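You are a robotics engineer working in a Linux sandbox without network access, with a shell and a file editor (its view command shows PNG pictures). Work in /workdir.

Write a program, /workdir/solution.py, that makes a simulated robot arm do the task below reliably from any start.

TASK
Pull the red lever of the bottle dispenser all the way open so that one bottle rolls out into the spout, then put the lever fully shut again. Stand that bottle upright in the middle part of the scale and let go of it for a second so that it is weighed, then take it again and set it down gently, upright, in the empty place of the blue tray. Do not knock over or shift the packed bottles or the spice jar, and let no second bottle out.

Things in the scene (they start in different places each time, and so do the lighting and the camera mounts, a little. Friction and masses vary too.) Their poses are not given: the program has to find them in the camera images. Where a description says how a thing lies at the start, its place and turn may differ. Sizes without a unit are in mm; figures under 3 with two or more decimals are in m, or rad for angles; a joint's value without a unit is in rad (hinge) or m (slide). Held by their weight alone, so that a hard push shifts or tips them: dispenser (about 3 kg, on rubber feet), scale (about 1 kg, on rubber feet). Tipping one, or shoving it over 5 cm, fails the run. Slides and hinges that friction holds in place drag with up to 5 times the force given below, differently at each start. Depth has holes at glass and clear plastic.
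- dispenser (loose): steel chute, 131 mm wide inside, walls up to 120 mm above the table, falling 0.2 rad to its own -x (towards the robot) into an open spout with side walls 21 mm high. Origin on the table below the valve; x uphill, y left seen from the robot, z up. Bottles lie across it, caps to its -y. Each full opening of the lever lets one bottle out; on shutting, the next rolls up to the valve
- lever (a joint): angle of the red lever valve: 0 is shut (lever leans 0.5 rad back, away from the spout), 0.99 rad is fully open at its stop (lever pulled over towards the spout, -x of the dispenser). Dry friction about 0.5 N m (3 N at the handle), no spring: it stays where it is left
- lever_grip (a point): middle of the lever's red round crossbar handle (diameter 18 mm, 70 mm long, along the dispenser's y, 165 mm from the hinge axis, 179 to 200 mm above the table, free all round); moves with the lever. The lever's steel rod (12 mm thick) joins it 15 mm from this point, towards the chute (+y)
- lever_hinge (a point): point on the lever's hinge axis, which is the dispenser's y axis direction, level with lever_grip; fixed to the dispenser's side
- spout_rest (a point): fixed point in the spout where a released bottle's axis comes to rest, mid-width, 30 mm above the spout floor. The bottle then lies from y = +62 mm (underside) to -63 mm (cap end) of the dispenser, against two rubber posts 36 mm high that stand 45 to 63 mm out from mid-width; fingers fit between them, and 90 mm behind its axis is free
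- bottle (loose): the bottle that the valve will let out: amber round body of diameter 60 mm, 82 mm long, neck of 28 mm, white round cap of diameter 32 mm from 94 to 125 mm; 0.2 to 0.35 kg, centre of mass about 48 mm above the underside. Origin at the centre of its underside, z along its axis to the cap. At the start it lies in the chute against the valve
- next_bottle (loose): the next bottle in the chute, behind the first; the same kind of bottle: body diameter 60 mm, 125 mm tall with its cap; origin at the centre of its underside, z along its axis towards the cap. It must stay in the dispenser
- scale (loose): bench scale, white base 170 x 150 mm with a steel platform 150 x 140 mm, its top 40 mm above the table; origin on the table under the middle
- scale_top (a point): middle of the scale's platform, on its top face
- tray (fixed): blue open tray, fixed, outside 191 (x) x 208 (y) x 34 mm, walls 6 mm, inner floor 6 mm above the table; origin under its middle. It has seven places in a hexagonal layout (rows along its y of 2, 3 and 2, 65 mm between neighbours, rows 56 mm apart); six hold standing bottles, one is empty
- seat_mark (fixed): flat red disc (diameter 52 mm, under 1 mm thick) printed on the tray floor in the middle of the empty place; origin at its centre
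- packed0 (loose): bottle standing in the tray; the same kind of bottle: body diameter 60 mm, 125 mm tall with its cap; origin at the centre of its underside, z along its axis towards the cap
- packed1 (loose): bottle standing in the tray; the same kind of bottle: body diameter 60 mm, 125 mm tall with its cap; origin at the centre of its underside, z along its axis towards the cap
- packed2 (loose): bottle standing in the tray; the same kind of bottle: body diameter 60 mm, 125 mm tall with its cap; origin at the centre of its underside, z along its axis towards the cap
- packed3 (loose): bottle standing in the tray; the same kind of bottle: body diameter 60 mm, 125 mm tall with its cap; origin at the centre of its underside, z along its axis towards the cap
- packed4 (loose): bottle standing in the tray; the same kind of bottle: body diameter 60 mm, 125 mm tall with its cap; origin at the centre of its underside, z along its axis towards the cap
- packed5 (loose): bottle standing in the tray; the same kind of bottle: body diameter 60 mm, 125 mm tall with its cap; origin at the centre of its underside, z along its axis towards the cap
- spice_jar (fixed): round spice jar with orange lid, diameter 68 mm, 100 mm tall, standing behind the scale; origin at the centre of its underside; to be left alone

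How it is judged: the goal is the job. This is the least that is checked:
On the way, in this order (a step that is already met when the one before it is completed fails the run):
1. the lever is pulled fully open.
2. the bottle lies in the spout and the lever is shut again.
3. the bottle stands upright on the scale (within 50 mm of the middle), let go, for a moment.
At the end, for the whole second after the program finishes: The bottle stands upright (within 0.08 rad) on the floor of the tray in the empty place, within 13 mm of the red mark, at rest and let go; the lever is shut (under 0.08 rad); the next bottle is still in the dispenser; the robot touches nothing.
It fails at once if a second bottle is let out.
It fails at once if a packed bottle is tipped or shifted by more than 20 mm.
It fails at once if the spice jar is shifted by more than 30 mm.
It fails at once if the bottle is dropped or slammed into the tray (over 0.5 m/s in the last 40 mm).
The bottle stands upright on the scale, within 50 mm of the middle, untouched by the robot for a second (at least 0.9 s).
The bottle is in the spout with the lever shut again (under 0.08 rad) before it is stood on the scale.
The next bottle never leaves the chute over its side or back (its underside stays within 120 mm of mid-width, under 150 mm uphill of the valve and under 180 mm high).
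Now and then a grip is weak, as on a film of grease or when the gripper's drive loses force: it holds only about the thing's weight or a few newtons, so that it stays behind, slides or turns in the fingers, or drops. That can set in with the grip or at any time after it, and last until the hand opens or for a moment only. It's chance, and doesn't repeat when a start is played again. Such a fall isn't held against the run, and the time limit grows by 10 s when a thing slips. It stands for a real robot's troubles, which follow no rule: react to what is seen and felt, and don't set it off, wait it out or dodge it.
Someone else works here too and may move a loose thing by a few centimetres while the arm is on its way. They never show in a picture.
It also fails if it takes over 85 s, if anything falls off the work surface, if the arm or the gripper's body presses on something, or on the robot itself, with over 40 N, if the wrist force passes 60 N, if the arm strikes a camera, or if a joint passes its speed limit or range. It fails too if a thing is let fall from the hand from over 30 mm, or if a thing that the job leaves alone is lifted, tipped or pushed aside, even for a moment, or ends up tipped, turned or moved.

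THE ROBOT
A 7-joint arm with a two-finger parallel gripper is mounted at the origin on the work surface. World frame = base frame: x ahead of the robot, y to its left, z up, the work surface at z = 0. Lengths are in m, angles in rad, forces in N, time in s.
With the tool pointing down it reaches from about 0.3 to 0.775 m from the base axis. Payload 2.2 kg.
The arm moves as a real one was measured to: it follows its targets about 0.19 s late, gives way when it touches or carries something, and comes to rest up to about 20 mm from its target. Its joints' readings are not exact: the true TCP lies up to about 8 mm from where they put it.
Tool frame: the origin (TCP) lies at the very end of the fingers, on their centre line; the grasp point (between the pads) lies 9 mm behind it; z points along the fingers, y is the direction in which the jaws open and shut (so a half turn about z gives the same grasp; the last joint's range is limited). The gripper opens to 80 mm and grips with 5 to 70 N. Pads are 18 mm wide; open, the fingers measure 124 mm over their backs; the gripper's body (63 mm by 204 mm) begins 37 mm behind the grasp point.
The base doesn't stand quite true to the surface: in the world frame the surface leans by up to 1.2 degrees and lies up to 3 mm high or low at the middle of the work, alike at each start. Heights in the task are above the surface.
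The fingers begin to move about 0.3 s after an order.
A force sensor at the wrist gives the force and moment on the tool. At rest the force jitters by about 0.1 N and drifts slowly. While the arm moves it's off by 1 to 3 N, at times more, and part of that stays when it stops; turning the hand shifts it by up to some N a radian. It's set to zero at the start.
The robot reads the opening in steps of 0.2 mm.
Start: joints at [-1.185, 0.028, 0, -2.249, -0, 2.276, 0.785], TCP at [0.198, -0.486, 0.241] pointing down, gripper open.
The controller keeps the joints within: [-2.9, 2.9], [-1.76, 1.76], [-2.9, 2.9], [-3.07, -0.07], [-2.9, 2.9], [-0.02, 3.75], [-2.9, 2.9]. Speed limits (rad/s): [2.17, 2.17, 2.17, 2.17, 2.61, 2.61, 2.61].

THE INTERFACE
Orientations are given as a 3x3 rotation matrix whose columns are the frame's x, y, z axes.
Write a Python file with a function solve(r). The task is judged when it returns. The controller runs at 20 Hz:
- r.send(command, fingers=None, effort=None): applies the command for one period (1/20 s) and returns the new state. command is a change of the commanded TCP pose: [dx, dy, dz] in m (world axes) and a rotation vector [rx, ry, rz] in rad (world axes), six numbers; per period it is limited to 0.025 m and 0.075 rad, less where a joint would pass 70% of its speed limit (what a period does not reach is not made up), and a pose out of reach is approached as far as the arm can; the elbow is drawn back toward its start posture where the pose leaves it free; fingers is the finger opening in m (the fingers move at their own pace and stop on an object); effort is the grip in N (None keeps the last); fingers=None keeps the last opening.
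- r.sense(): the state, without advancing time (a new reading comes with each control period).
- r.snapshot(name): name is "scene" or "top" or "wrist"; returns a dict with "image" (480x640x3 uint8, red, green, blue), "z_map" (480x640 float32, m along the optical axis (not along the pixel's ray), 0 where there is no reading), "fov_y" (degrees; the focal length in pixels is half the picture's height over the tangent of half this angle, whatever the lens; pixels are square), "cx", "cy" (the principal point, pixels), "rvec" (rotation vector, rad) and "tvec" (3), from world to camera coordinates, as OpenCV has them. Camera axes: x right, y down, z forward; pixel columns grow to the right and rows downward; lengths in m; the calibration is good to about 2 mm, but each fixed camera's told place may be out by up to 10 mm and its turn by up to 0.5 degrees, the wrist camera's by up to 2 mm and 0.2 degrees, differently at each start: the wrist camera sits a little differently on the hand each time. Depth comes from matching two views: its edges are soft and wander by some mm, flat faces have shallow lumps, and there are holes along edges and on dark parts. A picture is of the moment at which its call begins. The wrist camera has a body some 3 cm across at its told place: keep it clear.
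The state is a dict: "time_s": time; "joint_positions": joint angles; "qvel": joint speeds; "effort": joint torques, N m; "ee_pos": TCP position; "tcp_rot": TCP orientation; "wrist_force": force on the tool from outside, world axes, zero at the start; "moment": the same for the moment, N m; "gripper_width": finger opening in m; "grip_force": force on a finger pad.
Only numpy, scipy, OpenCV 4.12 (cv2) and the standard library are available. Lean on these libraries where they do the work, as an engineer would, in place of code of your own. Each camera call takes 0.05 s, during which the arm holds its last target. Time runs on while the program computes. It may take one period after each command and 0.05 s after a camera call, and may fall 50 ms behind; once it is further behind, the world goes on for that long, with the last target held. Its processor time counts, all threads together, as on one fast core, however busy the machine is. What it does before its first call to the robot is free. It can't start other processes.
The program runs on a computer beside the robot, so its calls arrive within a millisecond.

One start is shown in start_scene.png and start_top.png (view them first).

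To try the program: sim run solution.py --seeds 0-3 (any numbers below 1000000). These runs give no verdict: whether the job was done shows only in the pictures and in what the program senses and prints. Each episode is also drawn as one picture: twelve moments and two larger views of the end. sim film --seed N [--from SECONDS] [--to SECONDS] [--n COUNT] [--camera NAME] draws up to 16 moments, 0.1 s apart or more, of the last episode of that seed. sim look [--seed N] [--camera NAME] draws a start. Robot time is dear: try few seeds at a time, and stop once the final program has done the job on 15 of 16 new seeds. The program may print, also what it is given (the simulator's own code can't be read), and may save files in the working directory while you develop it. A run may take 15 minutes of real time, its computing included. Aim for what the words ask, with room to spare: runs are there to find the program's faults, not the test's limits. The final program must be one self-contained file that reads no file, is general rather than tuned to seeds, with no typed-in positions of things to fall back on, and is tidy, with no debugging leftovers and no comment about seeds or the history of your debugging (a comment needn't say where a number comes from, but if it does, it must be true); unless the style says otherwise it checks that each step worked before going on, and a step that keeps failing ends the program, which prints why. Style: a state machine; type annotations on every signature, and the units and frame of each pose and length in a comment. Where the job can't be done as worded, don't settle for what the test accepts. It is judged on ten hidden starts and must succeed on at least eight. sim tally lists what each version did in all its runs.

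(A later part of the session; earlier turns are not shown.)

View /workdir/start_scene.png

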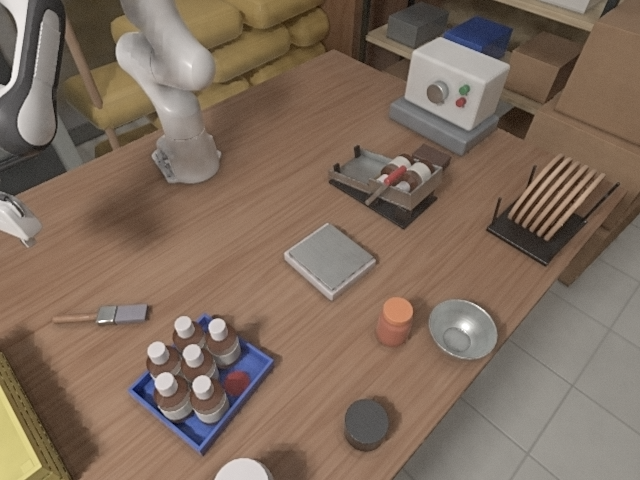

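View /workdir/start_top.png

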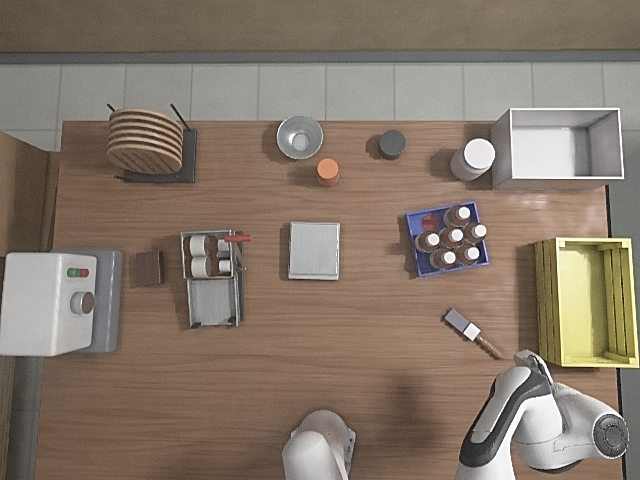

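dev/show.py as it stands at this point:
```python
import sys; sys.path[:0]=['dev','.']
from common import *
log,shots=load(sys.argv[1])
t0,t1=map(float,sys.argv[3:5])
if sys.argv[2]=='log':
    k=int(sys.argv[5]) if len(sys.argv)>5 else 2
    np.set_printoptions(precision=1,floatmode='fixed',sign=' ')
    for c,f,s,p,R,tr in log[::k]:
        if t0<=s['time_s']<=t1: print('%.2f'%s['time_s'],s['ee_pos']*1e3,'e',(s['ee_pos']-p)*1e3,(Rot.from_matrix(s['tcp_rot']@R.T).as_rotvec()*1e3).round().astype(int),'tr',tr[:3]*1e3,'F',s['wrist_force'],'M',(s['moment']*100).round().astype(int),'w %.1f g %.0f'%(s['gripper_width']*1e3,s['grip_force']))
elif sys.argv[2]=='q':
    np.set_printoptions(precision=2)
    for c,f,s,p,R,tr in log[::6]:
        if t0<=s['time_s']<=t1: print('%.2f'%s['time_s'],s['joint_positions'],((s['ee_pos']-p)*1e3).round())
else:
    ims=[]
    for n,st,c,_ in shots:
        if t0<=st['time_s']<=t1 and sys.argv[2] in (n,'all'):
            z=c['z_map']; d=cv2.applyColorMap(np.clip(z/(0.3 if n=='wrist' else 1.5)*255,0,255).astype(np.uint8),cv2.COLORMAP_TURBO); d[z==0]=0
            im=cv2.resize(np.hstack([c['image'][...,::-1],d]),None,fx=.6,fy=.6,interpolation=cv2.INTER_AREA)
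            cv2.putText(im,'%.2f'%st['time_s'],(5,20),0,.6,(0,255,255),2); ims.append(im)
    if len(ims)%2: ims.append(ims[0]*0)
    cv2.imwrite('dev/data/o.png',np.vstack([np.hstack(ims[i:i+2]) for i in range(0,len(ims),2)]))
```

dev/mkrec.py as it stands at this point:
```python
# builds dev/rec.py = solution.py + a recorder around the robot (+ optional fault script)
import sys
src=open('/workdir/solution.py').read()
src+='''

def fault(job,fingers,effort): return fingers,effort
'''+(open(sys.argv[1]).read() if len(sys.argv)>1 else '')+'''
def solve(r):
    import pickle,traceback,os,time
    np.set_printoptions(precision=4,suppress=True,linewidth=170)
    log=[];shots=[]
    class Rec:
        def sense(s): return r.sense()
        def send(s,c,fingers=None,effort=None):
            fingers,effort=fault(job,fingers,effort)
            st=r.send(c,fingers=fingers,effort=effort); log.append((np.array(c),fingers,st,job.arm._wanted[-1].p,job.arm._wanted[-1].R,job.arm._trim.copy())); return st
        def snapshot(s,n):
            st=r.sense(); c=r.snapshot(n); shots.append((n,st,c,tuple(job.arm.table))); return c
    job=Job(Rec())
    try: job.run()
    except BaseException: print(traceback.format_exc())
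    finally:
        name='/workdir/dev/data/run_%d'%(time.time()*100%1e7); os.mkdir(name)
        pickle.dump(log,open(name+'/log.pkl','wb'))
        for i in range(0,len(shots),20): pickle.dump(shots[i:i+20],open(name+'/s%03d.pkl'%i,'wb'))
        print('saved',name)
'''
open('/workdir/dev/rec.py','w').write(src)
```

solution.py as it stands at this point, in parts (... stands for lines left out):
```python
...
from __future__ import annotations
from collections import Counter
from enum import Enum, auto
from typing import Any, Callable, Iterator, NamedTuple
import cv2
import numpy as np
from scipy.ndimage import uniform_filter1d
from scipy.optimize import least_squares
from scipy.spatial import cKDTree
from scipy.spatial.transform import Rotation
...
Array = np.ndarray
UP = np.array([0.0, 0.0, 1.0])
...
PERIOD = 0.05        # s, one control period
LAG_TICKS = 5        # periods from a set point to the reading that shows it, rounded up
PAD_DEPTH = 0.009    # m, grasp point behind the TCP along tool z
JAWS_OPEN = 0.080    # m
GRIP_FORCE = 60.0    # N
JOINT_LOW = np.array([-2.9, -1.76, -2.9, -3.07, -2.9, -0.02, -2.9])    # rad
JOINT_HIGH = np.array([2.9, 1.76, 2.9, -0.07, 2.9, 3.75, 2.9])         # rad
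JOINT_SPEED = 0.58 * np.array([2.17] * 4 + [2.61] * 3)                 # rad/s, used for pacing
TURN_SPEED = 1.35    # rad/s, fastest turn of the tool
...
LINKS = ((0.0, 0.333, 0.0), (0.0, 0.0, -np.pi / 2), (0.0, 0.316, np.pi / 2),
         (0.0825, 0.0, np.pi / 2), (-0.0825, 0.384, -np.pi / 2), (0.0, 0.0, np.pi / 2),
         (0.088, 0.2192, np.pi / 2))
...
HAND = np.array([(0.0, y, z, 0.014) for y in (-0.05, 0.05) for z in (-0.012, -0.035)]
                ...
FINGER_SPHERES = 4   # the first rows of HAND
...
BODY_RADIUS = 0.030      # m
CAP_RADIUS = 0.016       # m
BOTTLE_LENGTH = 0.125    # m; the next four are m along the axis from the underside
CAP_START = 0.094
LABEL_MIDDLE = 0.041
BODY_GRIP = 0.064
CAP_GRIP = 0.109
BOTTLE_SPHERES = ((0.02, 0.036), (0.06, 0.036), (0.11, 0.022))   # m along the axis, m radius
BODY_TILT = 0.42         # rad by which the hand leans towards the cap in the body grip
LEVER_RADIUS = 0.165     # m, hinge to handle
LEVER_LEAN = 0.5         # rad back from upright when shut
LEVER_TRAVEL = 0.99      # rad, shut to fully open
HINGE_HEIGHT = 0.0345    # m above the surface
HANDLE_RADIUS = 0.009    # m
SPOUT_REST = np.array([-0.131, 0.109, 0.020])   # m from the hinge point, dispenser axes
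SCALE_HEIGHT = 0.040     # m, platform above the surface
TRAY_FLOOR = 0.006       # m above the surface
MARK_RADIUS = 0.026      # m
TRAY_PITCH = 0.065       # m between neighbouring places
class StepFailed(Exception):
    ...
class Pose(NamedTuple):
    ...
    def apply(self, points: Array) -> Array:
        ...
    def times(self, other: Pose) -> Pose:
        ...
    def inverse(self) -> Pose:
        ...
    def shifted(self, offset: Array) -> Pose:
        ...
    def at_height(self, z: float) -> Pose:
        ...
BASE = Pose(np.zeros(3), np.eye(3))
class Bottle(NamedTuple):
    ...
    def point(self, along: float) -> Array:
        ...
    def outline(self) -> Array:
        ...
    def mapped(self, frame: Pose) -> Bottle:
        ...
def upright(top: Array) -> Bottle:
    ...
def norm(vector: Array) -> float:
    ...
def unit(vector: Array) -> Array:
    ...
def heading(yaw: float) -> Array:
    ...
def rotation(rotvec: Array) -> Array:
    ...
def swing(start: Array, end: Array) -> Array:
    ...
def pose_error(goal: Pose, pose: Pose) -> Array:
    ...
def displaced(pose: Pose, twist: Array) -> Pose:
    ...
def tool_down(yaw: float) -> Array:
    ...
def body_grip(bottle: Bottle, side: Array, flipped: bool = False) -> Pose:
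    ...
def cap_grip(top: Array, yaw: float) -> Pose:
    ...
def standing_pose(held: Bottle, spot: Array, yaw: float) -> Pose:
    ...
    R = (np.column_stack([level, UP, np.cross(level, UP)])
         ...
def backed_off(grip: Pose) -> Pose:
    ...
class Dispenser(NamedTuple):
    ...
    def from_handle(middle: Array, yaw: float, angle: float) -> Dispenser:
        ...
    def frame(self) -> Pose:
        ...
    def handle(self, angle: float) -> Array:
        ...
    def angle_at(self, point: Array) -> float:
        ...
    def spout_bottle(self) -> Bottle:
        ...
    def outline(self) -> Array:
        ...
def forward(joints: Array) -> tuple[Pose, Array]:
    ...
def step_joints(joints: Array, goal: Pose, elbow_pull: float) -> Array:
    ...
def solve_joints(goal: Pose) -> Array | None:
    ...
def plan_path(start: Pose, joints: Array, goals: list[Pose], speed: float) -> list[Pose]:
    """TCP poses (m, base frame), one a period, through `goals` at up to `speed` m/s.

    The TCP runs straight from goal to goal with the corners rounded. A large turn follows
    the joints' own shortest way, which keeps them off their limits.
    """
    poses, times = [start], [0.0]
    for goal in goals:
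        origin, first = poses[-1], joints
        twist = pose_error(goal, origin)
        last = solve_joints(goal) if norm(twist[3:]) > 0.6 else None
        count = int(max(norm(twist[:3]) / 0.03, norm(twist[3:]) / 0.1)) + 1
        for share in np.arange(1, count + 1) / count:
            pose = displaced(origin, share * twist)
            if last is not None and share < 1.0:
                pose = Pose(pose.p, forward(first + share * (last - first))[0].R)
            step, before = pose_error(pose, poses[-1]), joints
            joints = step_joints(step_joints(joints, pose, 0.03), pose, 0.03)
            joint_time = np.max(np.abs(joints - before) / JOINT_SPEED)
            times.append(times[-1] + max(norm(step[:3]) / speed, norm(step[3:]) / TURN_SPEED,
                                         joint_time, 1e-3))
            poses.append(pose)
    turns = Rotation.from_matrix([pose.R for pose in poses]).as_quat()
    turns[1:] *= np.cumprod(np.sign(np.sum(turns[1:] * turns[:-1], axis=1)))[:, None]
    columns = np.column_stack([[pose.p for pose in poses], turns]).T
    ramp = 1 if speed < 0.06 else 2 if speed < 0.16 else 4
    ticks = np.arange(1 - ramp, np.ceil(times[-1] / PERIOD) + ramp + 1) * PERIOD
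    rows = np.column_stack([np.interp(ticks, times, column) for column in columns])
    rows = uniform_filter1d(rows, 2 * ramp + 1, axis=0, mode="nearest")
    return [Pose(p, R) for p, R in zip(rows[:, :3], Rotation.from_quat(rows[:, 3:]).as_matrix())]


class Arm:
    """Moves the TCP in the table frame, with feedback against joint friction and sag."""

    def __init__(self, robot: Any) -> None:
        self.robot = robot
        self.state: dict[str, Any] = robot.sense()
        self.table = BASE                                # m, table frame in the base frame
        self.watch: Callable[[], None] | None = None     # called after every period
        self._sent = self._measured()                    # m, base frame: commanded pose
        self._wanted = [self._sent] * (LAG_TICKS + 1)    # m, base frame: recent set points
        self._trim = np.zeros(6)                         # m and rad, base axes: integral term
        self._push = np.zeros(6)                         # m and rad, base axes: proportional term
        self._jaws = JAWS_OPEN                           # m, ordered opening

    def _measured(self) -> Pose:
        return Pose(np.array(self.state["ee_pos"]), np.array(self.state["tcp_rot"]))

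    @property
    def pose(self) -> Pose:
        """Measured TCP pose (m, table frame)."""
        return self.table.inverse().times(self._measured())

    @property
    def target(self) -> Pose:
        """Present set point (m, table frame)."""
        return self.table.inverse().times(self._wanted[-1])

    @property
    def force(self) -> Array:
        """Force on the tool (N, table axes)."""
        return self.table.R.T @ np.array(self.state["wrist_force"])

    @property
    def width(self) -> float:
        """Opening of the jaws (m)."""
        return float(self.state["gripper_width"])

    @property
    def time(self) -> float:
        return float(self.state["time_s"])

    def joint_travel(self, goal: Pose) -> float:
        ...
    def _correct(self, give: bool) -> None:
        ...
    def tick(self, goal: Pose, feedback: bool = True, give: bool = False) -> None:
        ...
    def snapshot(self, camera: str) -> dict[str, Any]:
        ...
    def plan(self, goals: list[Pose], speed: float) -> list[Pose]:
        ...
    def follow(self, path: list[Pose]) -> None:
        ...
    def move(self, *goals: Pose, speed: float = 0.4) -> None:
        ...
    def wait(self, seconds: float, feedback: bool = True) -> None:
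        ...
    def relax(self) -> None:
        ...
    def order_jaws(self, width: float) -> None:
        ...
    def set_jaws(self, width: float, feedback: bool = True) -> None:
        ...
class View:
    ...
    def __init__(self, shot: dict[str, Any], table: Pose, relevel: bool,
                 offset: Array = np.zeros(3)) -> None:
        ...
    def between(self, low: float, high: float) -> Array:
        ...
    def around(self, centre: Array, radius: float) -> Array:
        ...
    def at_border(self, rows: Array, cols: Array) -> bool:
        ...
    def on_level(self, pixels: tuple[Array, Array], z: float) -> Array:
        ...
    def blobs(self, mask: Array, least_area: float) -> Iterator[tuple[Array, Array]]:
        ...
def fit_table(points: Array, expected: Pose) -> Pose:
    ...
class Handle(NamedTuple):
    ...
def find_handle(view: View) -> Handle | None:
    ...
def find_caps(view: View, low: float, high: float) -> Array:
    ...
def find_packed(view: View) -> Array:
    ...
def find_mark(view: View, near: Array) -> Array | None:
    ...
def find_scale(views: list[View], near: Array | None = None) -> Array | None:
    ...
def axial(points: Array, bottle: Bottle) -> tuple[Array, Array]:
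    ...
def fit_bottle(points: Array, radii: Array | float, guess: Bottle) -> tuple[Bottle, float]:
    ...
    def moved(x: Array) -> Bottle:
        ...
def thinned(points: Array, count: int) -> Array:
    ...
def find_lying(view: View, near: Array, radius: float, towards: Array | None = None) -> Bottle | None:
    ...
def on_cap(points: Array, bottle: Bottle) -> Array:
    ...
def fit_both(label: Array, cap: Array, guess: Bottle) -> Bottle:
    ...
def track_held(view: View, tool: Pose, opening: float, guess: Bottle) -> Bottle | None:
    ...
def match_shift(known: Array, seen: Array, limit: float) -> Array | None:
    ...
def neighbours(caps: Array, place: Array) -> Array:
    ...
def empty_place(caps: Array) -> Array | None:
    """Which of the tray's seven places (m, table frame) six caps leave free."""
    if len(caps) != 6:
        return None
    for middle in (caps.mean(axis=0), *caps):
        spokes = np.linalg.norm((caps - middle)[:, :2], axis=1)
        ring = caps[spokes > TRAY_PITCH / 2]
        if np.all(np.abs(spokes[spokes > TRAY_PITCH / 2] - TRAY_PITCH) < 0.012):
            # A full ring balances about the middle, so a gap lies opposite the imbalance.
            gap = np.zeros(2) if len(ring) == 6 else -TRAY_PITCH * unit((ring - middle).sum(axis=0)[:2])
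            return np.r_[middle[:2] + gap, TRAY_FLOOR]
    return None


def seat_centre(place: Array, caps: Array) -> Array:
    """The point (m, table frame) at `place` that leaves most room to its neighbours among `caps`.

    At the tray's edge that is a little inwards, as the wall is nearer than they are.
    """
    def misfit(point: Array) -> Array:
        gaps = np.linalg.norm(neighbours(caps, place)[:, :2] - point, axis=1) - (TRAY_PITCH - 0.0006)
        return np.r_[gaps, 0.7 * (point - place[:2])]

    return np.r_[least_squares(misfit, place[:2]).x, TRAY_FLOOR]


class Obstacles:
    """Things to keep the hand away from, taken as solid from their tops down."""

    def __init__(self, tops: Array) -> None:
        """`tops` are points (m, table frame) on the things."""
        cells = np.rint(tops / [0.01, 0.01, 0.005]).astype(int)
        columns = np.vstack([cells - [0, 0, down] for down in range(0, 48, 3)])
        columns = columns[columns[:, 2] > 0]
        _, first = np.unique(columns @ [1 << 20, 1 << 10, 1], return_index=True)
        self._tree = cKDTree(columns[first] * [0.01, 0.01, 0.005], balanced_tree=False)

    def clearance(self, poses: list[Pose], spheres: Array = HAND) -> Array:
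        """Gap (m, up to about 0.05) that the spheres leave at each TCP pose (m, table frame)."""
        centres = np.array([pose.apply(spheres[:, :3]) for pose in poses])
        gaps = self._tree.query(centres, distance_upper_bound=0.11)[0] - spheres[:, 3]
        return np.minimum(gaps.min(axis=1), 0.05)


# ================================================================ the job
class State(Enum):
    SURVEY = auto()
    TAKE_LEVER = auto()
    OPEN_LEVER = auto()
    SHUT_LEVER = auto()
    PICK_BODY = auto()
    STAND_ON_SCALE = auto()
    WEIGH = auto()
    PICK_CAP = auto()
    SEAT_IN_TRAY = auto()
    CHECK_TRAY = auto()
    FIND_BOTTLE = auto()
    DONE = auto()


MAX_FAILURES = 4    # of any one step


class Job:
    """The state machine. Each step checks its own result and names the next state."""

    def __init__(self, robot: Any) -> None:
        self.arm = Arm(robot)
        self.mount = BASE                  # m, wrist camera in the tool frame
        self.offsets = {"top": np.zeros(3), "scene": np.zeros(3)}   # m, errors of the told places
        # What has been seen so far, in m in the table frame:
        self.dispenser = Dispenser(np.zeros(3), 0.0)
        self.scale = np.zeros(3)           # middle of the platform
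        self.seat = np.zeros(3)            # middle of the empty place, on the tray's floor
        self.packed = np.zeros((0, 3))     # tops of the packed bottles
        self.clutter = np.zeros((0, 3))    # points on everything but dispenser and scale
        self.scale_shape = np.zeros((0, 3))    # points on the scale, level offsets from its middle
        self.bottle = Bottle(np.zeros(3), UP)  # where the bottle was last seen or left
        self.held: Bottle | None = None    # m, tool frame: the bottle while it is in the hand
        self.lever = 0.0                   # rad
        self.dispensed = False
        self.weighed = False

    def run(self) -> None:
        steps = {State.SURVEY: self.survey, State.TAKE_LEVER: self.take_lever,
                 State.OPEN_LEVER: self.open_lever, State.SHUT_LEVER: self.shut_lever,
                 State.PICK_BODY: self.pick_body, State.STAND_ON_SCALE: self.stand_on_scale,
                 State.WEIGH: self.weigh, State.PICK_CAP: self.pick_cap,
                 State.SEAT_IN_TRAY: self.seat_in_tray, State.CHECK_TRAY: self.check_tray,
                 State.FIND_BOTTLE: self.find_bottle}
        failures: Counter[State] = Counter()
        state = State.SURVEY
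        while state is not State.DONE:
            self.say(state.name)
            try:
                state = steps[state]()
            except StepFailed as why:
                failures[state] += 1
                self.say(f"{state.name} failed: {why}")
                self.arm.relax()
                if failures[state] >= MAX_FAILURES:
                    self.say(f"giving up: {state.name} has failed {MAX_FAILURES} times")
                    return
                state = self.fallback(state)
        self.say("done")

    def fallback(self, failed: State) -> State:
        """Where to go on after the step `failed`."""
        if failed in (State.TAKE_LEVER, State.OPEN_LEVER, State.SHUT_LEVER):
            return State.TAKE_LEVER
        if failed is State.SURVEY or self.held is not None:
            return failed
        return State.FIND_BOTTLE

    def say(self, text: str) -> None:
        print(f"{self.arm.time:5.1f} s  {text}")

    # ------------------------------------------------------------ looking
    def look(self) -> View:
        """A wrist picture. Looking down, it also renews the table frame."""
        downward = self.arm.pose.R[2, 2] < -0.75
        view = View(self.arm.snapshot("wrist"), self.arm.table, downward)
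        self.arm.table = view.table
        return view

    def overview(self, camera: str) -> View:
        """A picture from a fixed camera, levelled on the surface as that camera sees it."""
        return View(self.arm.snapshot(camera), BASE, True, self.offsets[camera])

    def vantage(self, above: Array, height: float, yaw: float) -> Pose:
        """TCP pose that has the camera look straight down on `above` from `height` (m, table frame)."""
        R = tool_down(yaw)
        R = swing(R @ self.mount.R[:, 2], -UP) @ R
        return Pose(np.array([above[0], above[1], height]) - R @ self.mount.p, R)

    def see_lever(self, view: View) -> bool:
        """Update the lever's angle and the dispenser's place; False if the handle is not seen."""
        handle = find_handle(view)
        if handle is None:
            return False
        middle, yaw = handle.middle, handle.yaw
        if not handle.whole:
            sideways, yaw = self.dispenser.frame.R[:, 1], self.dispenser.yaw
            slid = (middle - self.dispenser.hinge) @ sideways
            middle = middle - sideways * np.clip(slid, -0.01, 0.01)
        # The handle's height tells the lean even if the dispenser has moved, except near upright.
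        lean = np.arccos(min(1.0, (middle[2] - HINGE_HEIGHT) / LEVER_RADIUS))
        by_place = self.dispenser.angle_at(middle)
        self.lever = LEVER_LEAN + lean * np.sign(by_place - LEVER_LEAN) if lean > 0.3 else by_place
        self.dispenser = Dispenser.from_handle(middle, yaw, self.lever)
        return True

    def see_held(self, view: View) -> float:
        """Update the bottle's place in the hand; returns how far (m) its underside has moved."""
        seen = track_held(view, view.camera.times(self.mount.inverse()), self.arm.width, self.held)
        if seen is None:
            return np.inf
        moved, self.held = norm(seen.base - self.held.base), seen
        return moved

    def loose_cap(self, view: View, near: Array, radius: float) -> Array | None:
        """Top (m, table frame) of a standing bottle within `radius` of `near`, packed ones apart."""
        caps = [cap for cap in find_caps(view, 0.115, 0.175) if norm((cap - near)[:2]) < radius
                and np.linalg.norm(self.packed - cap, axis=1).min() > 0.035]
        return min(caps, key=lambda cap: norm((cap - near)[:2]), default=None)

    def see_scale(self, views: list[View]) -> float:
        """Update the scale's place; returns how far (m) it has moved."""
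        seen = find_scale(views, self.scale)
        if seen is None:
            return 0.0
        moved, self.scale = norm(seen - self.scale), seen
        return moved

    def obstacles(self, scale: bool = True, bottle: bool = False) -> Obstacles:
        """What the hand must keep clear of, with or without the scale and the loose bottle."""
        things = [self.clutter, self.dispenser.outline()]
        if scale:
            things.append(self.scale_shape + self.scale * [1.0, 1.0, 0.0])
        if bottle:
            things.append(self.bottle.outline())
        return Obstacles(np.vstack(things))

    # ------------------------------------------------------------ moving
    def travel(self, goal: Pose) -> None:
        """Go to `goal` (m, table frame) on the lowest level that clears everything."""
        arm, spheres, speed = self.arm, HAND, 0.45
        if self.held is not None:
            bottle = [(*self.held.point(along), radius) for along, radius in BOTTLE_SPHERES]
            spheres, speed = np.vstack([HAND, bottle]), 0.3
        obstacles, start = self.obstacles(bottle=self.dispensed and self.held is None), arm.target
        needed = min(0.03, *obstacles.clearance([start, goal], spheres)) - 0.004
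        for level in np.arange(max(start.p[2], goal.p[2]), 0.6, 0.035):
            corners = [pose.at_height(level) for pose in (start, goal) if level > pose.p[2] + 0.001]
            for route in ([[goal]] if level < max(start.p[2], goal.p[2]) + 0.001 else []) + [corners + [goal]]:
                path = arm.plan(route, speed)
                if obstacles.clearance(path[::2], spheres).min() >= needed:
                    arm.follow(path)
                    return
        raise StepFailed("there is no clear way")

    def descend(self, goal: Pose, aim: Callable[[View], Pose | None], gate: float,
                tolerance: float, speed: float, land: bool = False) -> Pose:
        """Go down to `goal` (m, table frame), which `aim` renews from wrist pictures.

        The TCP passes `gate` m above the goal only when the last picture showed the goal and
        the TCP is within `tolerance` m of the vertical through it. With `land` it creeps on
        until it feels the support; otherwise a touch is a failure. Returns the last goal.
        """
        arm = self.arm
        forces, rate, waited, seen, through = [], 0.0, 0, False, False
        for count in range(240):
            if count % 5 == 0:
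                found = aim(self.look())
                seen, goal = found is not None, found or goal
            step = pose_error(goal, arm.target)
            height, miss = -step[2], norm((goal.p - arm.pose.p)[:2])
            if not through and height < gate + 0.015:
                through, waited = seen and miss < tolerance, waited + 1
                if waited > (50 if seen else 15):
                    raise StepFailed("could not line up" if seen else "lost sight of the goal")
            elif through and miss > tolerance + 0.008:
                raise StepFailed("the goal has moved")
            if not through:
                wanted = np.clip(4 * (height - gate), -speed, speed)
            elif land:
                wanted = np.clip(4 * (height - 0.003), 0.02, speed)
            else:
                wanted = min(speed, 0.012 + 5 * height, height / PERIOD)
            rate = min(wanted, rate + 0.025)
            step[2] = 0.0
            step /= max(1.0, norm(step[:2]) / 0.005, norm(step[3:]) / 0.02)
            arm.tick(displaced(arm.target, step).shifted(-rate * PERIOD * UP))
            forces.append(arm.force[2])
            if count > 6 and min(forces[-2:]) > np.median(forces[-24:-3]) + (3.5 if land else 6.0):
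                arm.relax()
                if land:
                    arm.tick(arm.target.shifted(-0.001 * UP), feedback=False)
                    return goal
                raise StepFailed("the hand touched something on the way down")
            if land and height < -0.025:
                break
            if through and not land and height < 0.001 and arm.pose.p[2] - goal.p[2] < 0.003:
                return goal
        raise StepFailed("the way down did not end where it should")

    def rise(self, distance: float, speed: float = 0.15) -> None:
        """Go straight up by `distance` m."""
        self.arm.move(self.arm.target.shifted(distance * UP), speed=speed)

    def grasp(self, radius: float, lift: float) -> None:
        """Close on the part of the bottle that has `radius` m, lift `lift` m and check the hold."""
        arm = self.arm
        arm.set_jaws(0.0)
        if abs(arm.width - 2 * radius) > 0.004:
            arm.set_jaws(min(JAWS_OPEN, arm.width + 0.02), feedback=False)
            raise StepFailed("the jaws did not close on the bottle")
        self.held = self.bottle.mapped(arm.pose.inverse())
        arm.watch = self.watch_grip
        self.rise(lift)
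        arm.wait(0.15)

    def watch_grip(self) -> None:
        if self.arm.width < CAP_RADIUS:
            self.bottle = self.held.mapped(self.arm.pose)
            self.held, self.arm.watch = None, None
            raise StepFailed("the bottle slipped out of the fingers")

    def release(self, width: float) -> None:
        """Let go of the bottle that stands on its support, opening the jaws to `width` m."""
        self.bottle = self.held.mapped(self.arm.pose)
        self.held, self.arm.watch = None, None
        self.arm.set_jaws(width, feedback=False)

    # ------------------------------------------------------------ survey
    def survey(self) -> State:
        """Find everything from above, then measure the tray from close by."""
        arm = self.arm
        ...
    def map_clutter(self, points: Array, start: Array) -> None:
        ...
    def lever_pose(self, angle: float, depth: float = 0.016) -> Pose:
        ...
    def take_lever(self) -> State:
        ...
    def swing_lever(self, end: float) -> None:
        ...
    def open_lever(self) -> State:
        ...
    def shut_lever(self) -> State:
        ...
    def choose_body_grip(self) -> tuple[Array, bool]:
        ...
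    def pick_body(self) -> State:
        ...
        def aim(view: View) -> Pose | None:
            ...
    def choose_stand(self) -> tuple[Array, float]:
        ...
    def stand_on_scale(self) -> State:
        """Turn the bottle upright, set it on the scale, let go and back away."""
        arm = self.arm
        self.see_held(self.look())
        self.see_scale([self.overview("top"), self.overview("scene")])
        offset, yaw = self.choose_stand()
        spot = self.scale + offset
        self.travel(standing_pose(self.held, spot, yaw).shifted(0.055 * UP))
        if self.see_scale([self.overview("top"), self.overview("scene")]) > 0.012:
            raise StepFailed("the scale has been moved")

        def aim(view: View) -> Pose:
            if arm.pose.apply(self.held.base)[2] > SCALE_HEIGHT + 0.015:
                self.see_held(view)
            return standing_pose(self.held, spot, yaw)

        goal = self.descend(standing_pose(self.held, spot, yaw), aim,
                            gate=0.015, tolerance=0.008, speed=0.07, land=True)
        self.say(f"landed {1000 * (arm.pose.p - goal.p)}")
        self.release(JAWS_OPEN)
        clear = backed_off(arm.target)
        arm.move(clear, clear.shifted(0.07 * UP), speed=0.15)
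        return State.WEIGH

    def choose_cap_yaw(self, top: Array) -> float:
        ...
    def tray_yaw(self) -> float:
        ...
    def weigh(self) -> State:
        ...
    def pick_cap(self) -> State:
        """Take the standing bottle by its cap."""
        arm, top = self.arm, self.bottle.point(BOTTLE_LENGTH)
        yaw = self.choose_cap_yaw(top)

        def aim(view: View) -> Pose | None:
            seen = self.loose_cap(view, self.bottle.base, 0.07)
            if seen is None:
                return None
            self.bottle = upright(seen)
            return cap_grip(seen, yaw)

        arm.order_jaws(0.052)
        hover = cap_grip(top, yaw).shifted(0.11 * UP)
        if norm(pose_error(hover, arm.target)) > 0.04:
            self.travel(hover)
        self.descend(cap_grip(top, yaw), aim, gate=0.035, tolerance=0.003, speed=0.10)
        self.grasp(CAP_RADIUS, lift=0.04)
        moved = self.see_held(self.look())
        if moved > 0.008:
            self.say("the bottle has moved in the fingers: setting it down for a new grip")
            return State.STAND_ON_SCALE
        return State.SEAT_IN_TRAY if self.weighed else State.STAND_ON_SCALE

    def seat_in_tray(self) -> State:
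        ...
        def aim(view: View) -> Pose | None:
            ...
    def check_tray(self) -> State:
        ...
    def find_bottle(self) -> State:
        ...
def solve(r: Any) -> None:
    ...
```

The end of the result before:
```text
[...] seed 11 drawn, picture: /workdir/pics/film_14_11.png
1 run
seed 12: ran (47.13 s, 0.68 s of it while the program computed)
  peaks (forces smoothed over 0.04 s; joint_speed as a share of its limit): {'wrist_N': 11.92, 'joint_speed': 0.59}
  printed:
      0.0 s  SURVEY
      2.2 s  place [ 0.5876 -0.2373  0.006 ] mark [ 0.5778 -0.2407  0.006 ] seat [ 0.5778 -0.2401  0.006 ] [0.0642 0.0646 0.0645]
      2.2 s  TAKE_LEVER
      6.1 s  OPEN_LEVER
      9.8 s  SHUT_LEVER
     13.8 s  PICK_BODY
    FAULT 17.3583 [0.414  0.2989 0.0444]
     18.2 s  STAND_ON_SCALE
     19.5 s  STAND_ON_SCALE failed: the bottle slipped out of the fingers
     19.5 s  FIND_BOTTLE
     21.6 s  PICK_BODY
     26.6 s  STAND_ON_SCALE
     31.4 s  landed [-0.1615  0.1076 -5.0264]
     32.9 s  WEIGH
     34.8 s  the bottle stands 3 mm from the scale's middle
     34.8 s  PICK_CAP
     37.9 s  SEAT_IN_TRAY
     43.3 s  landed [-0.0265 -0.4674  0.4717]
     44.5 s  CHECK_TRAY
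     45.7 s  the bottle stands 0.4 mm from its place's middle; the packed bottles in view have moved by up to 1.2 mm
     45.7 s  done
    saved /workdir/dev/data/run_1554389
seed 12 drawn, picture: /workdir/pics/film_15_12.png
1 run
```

```bash
cd /workdir; python3 dev/show.py 1535411 wrist 34 42; cp dev/data/o.png dev/data/o1.png; python3 dev/show.py 1546751 wrist 34.1 40;  sim film --seed 10 --from 33.5 --to 38 --n 12 --camera scene
```

View /workdir/dev/data/o1.png

View /workdir/dev/data/o.png

View /workdir/pics/film_13_10.png

```text
picture: /workdir/pics/part_1_10.png
```

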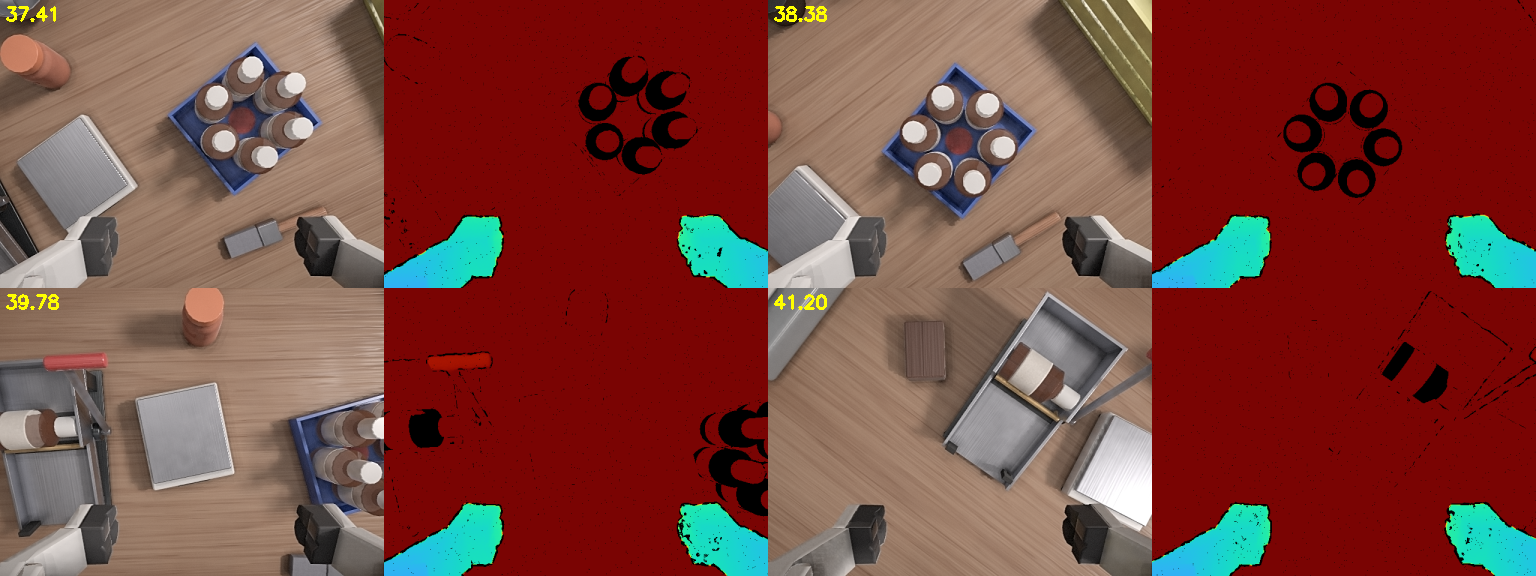

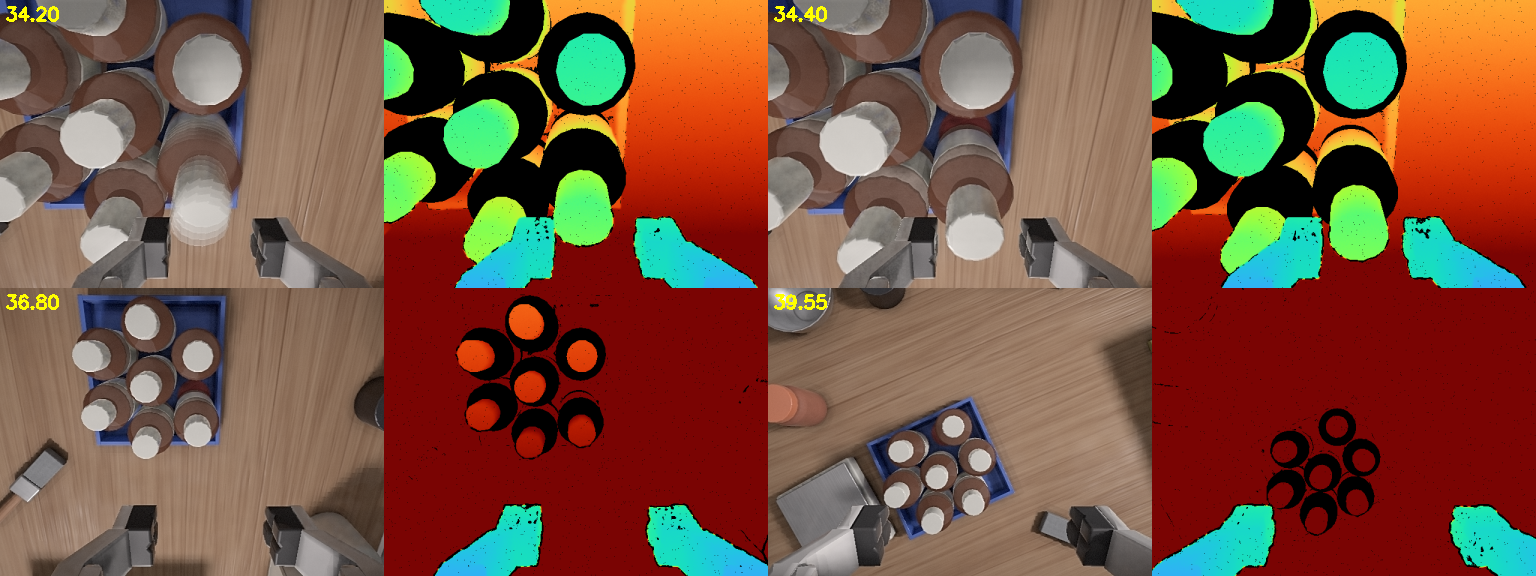

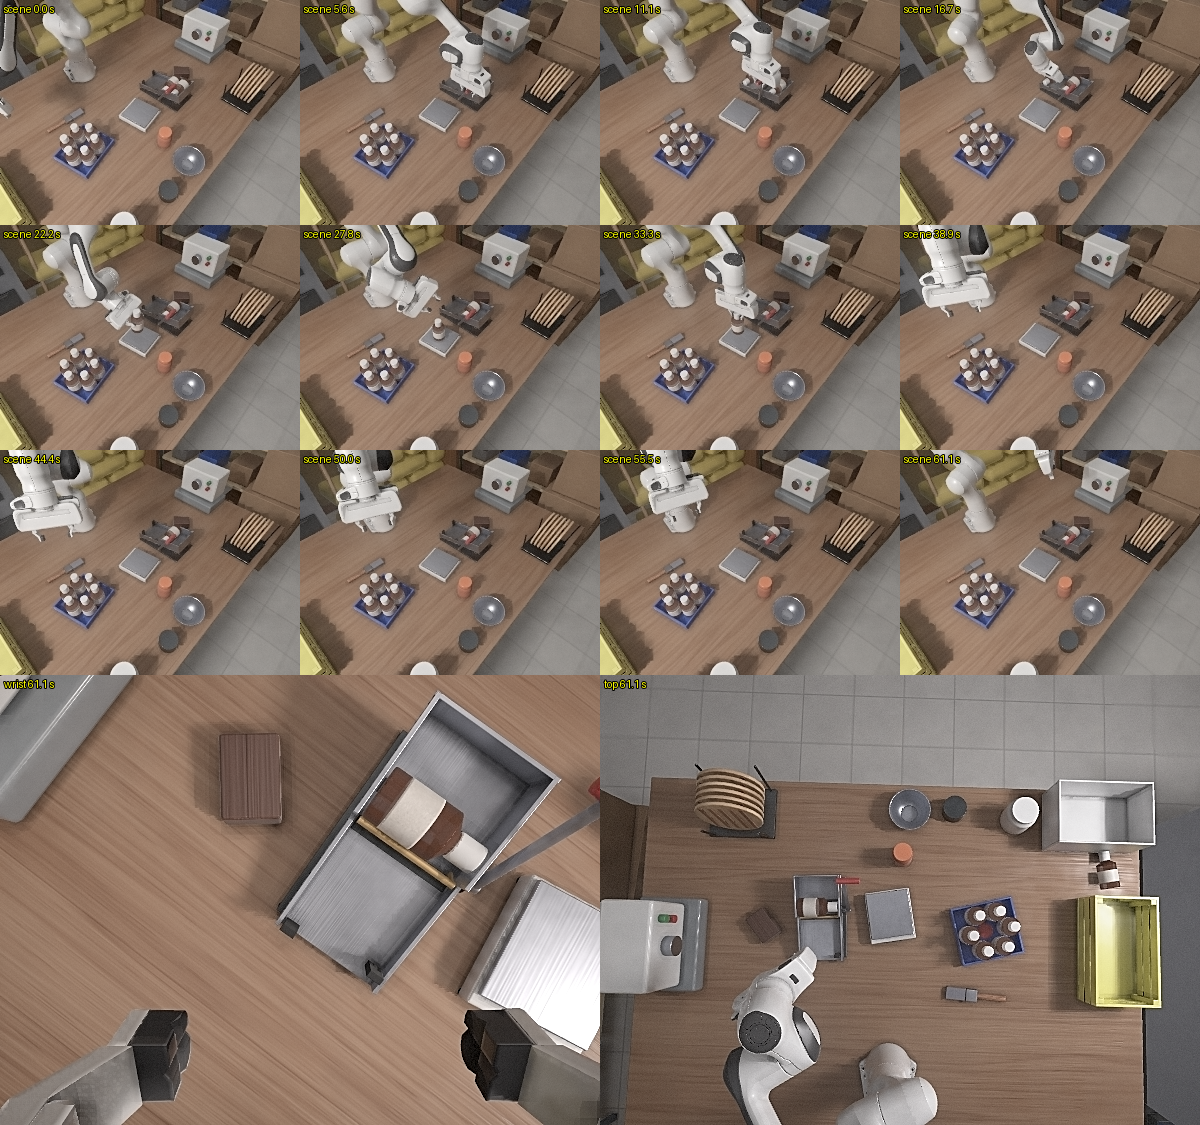

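```bash
cd /workdir; python3 - <<'EOF'
exec(open('/workdir/dev/ed.py').read())
rep("for middle in (caps.mean(axis=0), *caps):","for middle in (*caps, caps.mean(axis=0)):")
rep("MAX_FAILURES = 4    # of any one step","MAX_TRIES = 5    # of any one step")
swap("        failures: Counter[State]","    def fallback(",'''        tries: Counter[State] = Counter()
        state, trouble = State.SURVEY, "the bottle does not stay in the scale's middle"
        while state is not State.DONE:
            tries[state] += 1
            if tries[state] > MAX_TRIES:
                self.say(f"giving up after {MAX_TRIES} tries of {state.name}: {trouble}")
                return
            self.say(state.name)
            try:
                state = steps[state]()
            except StepFailed as why:
                trouble = str(why)
                self.say(f"{state.name} failed: {trouble}")
                self.arm.relax()
                state = self.fallback(state)
        self.say("done")

''')
swap("    def travel(self","    def descend(",'''    def travel(self, goal: Pose) -> None:
        """Go to `goal` (m, table frame) on the lowest level that clears everything."""
        arm, spheres, speed = self.arm, HAND, 0.45
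        if self.held is not None:
            bottle = [(*self.held.point(along), radius) for along, radius in BOTTLE_SPHERES]
            spheres, speed = np.vstack([HAND, bottle]), 0.3
        obstacles = self.obstacles(bottle=self.dispensed and self.held is None)
        ends = [arm.target, goal]
        end_gaps = obstacles.clearance(ends, spheres)
        levels = max(end.p[2] for end in ends) + 0.035 * np.arange(6)
        routes = [[goal]] + [[end.at_height(level) for end in ends if level > end.p[2]] + [goal]
                             for level in levels]
        best, best_margin = [], -np.inf
        for route in routes:
            path = arm.plan(route, speed)
            # A tight start or goal excuses a small gap only close to itself.
            needed = [min(0.03, *(gap + 0.25 * norm(pose.p - end.p) for gap, end in zip(end_gaps, ends)))
                      for pose in path[::2]]
            margin = np.min(obstacles.clearance(path[::2], spheres) - needed)
            if margin > best_margin + 0.001:
                best, best_margin = path, margin
            if margin > -0.004:
                break
        if best_margin < -0.025:
            raise StepFailed("there is no clear way")
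        arm.follow(best)

''')
swap("            if count > 6 and min(forces","            if land and height < -0.025",'''            if len(forces) > 6 and min(forces[-2:]) > np.median(forces[-24:-3]) + (3.5 if land else 6.0):
                arm.relax()
                if not land:
                    raise StepFailed("the hand touched something on the way down")
                above = arm.pose.p[2] - goal.p[2]
                if above < 0.008 or abs(above - first_touch) < 0.004:
                    arm.tick(arm.target.shifted(-0.001 * UP), feedback=False)
                    return goal
                # An early touch may be the sensor's error: it counts only if it is felt twice.
                forces, rate, first_touch = [], 0.0, above
                self.rise(0.018)
''')
rep("        forces, rate, waited, seen, through = [], 0.0, 0, False, False\n","        forces, first_touch = [], np.inf    # N; m above the goal\n        rate, waited, seen, through = 0.0, 0, False, False\n")
swap("    def grasp(self","    def watch_grip(",'''    def grasp(self, radius: float, lift: float) -> None:
        """Close on the part of the bottle that has `radius` m, lift `lift` m and check the hold.

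        A bottle that is not held firmly is put back while it is still low.
        """
        arm, opening = self.arm, self.arm.width
        arm.set_jaws(0.0)
        if abs(arm.width - 2 * radius) > 0.004 or not arm.grips_firmly:
            arm.set_jaws(opening, feedback=False)
            raise StepFailed("the jaws did not close firmly on the bottle")
        grip = arm.pose
        self.held, arm.watch = self.bottle.mapped(grip.inverse()), self.watch_grip
        self.see_held(self.look())
        self.rise(lift)
        arm.wait(0.15)
        moved = self.see_held(self.look())
        self.say(f"moved {moved:.4f} {self.held}")
        if moved > 0.006 or not arm.grips_firmly:
            self.descend(grip, lambda view: grip, gate=0.0, tolerance=0.02, speed=0.06, land=True)
            self.release(opening)
            raise StepFailed("the bottle was slipping in the fingers, and has been put back")

''')
rep('''    @property
    def time(self)''','''    @property
    def grips_firmly(self) -> bool:
        return bool(self.state["grip_force"] > GRIP_FORCE / 2)

    @property
    def time(self)''')
swap("        self.grasp(CAP_RADIUS, lift=0.04)","        return State.SEAT_IN_TRAY if",'''        in_tray = len(neighbours(self.packed, self.bottle.base)) > 0
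        self.grasp(CAP_RADIUS, lift=0.03)
        if in_tray:
            self.rise(0.11, speed=0.08)
''')
rep("        self.see_held(self.look())\n        self.see_scale","        self.see_scale")
save()
EOF
cat > dev/flip.py <<'EOF'
_c=Job.choose_body_grip
Job.choose_body_grip=lambda self:(_c(self)[0],True)
_w=Job.weigh
N=[0]
def weigh(self):
    n=_w(self); N[0]+=1
    if N[0]==1: self.weighed=False   # exercise re-placing by the cap
    return n
Job.weigh=weigh
EOF
python3 dev/mkrec.py dev/flip.py; cp dev/rec.py dev/fault_run.py; sim run dev/fault_run.py --seeds 13
cat > dev/weak.py <<'EOF'
G={'n':0,'on':False}
def fault(job,fingers,effort):   # 1st and 3rd grips go weak once lifted
    on=job.held is not None
    if on and not G['on']: G['n']+=1
    G['on']=on
    return fingers,(5.0 if on and G['n'] in (1,3) else effort)
EOF
python3 dev/mkrec.py dev/weak.py; cp dev/rec.py dev/fault_run.py; sim run dev/fault_run.py --seeds 14
```

```text
seed 13: ran (76.44 s, 0.69 s of it while the program computed)
  peaks (forces smoothed over 0.04 s; joint_speed as a share of its limit): {'wrist_N': 13.2, 'joint_speed': 0.59}; upsets: ['scale was moved 32 mm at 3.1 s']
  printed:
      0.0 s  SURVEY
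      1.9 s  place [ 0.4919 -0.3911  0.006 ] mark [ 0.4922 -0.3903  0.006 ] seat [ 0.492 -0.39   0.006] [0.0644 0.0645 0.0645]
      1.9 s  TAKE_LEVER
      5.7 s  OPEN_LEVER
      9.5 s  SHUT_LEVER
     13.7 s  PICK_BODY
     20.1 s  moved 0.0067 Bottle(base=array([-0.046 , -0.0191,  0.0309]), axis=array([ 0.8256,  0.1914, -0.5308]))
     22.9 s  PICK_BODY failed: the bottle was slipping in the fingers, and has been put back
     22.9 s  FIND_BOTTLE
     26.5 s  PICK_BODY
     32.0 s  moved 0.0152 Bottle(base=array([-0.0447, -0.0249,  0.0301]), axis=array([ 0.8147,  0.2438, -0.5261]))
     34.9 s  PICK_BODY failed: the bottle was slipping in the fingers, and has been put back
     34.9 s  FIND_BOTTLE
     38.5 s  PICK_BODY
     44.1 s  moved 0.0141 Bottle(base=array([-0.0581, -0.0088,  0.0172]), axis=array([ 0.8963,  0.0899, -0.4343]))
     47.0 s  PICK_BODY failed: the bottle was slipping in the fingers, and has been put back
     47.0 s  FIND_BOTTLE
     50.6 s  PICK_BODY
     56.2 s  moved 0.0150 Bottle(base=array([-0.0531, -0.0226,  0.0201]), axis=array([ 0.8625,  0.2232, -0.4542]))
     59.1 s  PICK_BODY failed: the bottle was slipping in the fingers, and has been put back
     59.1 s  FIND_BOTTLE
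     62.7 s  PICK_BODY
     68.2 s  moved 0.0233 Bottle(base=array([-0.0484, -0.0333,  0.0228]), axis=array([ 0.8192,  0.3274, -0.4709]))
     71.2 s  PICK_BODY failed: the bottle was slipping in the fingers, and has been put back
     71.2 s  FIND_BOTTLE
     74.8 s  giving up after 5 tries of PICK_BODY: the bottle was slipping in the fingers, and has been put back
    saved /workdir/dev/data/run_1576771
seed 13 drawn, picture: /workdir/pics/film_16_13.png
1 run
seed 14: ran (62.4 s, 0.55 s of it while the program computed)
  peaks (forces smoothed over 0.04 s; joint_speed as a share of its limit): {'wrist_N': 7.45, 'joint_speed': 0.63}
  printed:
      0.0 s  SURVEY
      1.9 s  place [ 0.5807 -0.2432  0.006 ] mark [ 0.5807 -0.2429  0.006 ] seat [ 0.5801 -0.2428  0.006 ] [0.0643 0.0645 0.0646]
      1.9 s  TAKE_LEVER
      6.0 s  OPEN_LEVER
      9.0 s  SHUT_LEVER
     12.8 s  PICK_BODY
     17.5 s  moved 0.0278 Bottle(base=array([0.0433, 0.0002, 0.0386]), axis=array([-0.6928,  0.0027, -0.7211]))
     20.4 s  PICK_BODY failed: the bottle was slipping in the fingers, and has been put back
     20.4 s  FIND_BOTTLE
     23.5 s  PICK_BODY
     28.6 s  moved 0.0047 Bottle(base=array([ 0.0596, -0.0016,  0.0171]), axis=array([-0.9087,  0.0303, -0.4163]))
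     28.6 s  STAND_ON_SCALE
     34.7 s  landed [ 1.0272 -0.1439 -2.2672]
     36.1 s  WEIGH
     40.8 s  the bottle stands 8 mm from the scale's middle
     40.8 s  PICK_CAP
     43.9 s  moved 0.0367 Bottle(base=array([0.001 , 0.0006, 0.1339]), axis=array([-0.0188,  0.0033, -0.9998]))
     44.0 s  PICK_CAP failed: the bottle slipped out of the fingers
     44.0 s  FIND_BOTTLE
     47.2 s  PICK_CAP
     52.7 s  moved 0.0019 Bottle(base=array([-0.0002,  0.0002,  0.0968]), axis=array([-0.0067,  0.0026, -1.    ]))
     52.7 s  SEAT_IN_TRAY
     58.4 s  landed [ 0.391  -0.0444  0.2306]
     59.6 s  CHECK_TRAY
     60.9 s  the bottle stands 1.0 mm from its place's middle; the packed bottles in view have moved by up to 0.7 mm
     60.9 s  done
    saved /workdir/dev/data/run_1586374
seed 14 drawn, picture: /workdir/pics/film_17_14.png
1 run
```

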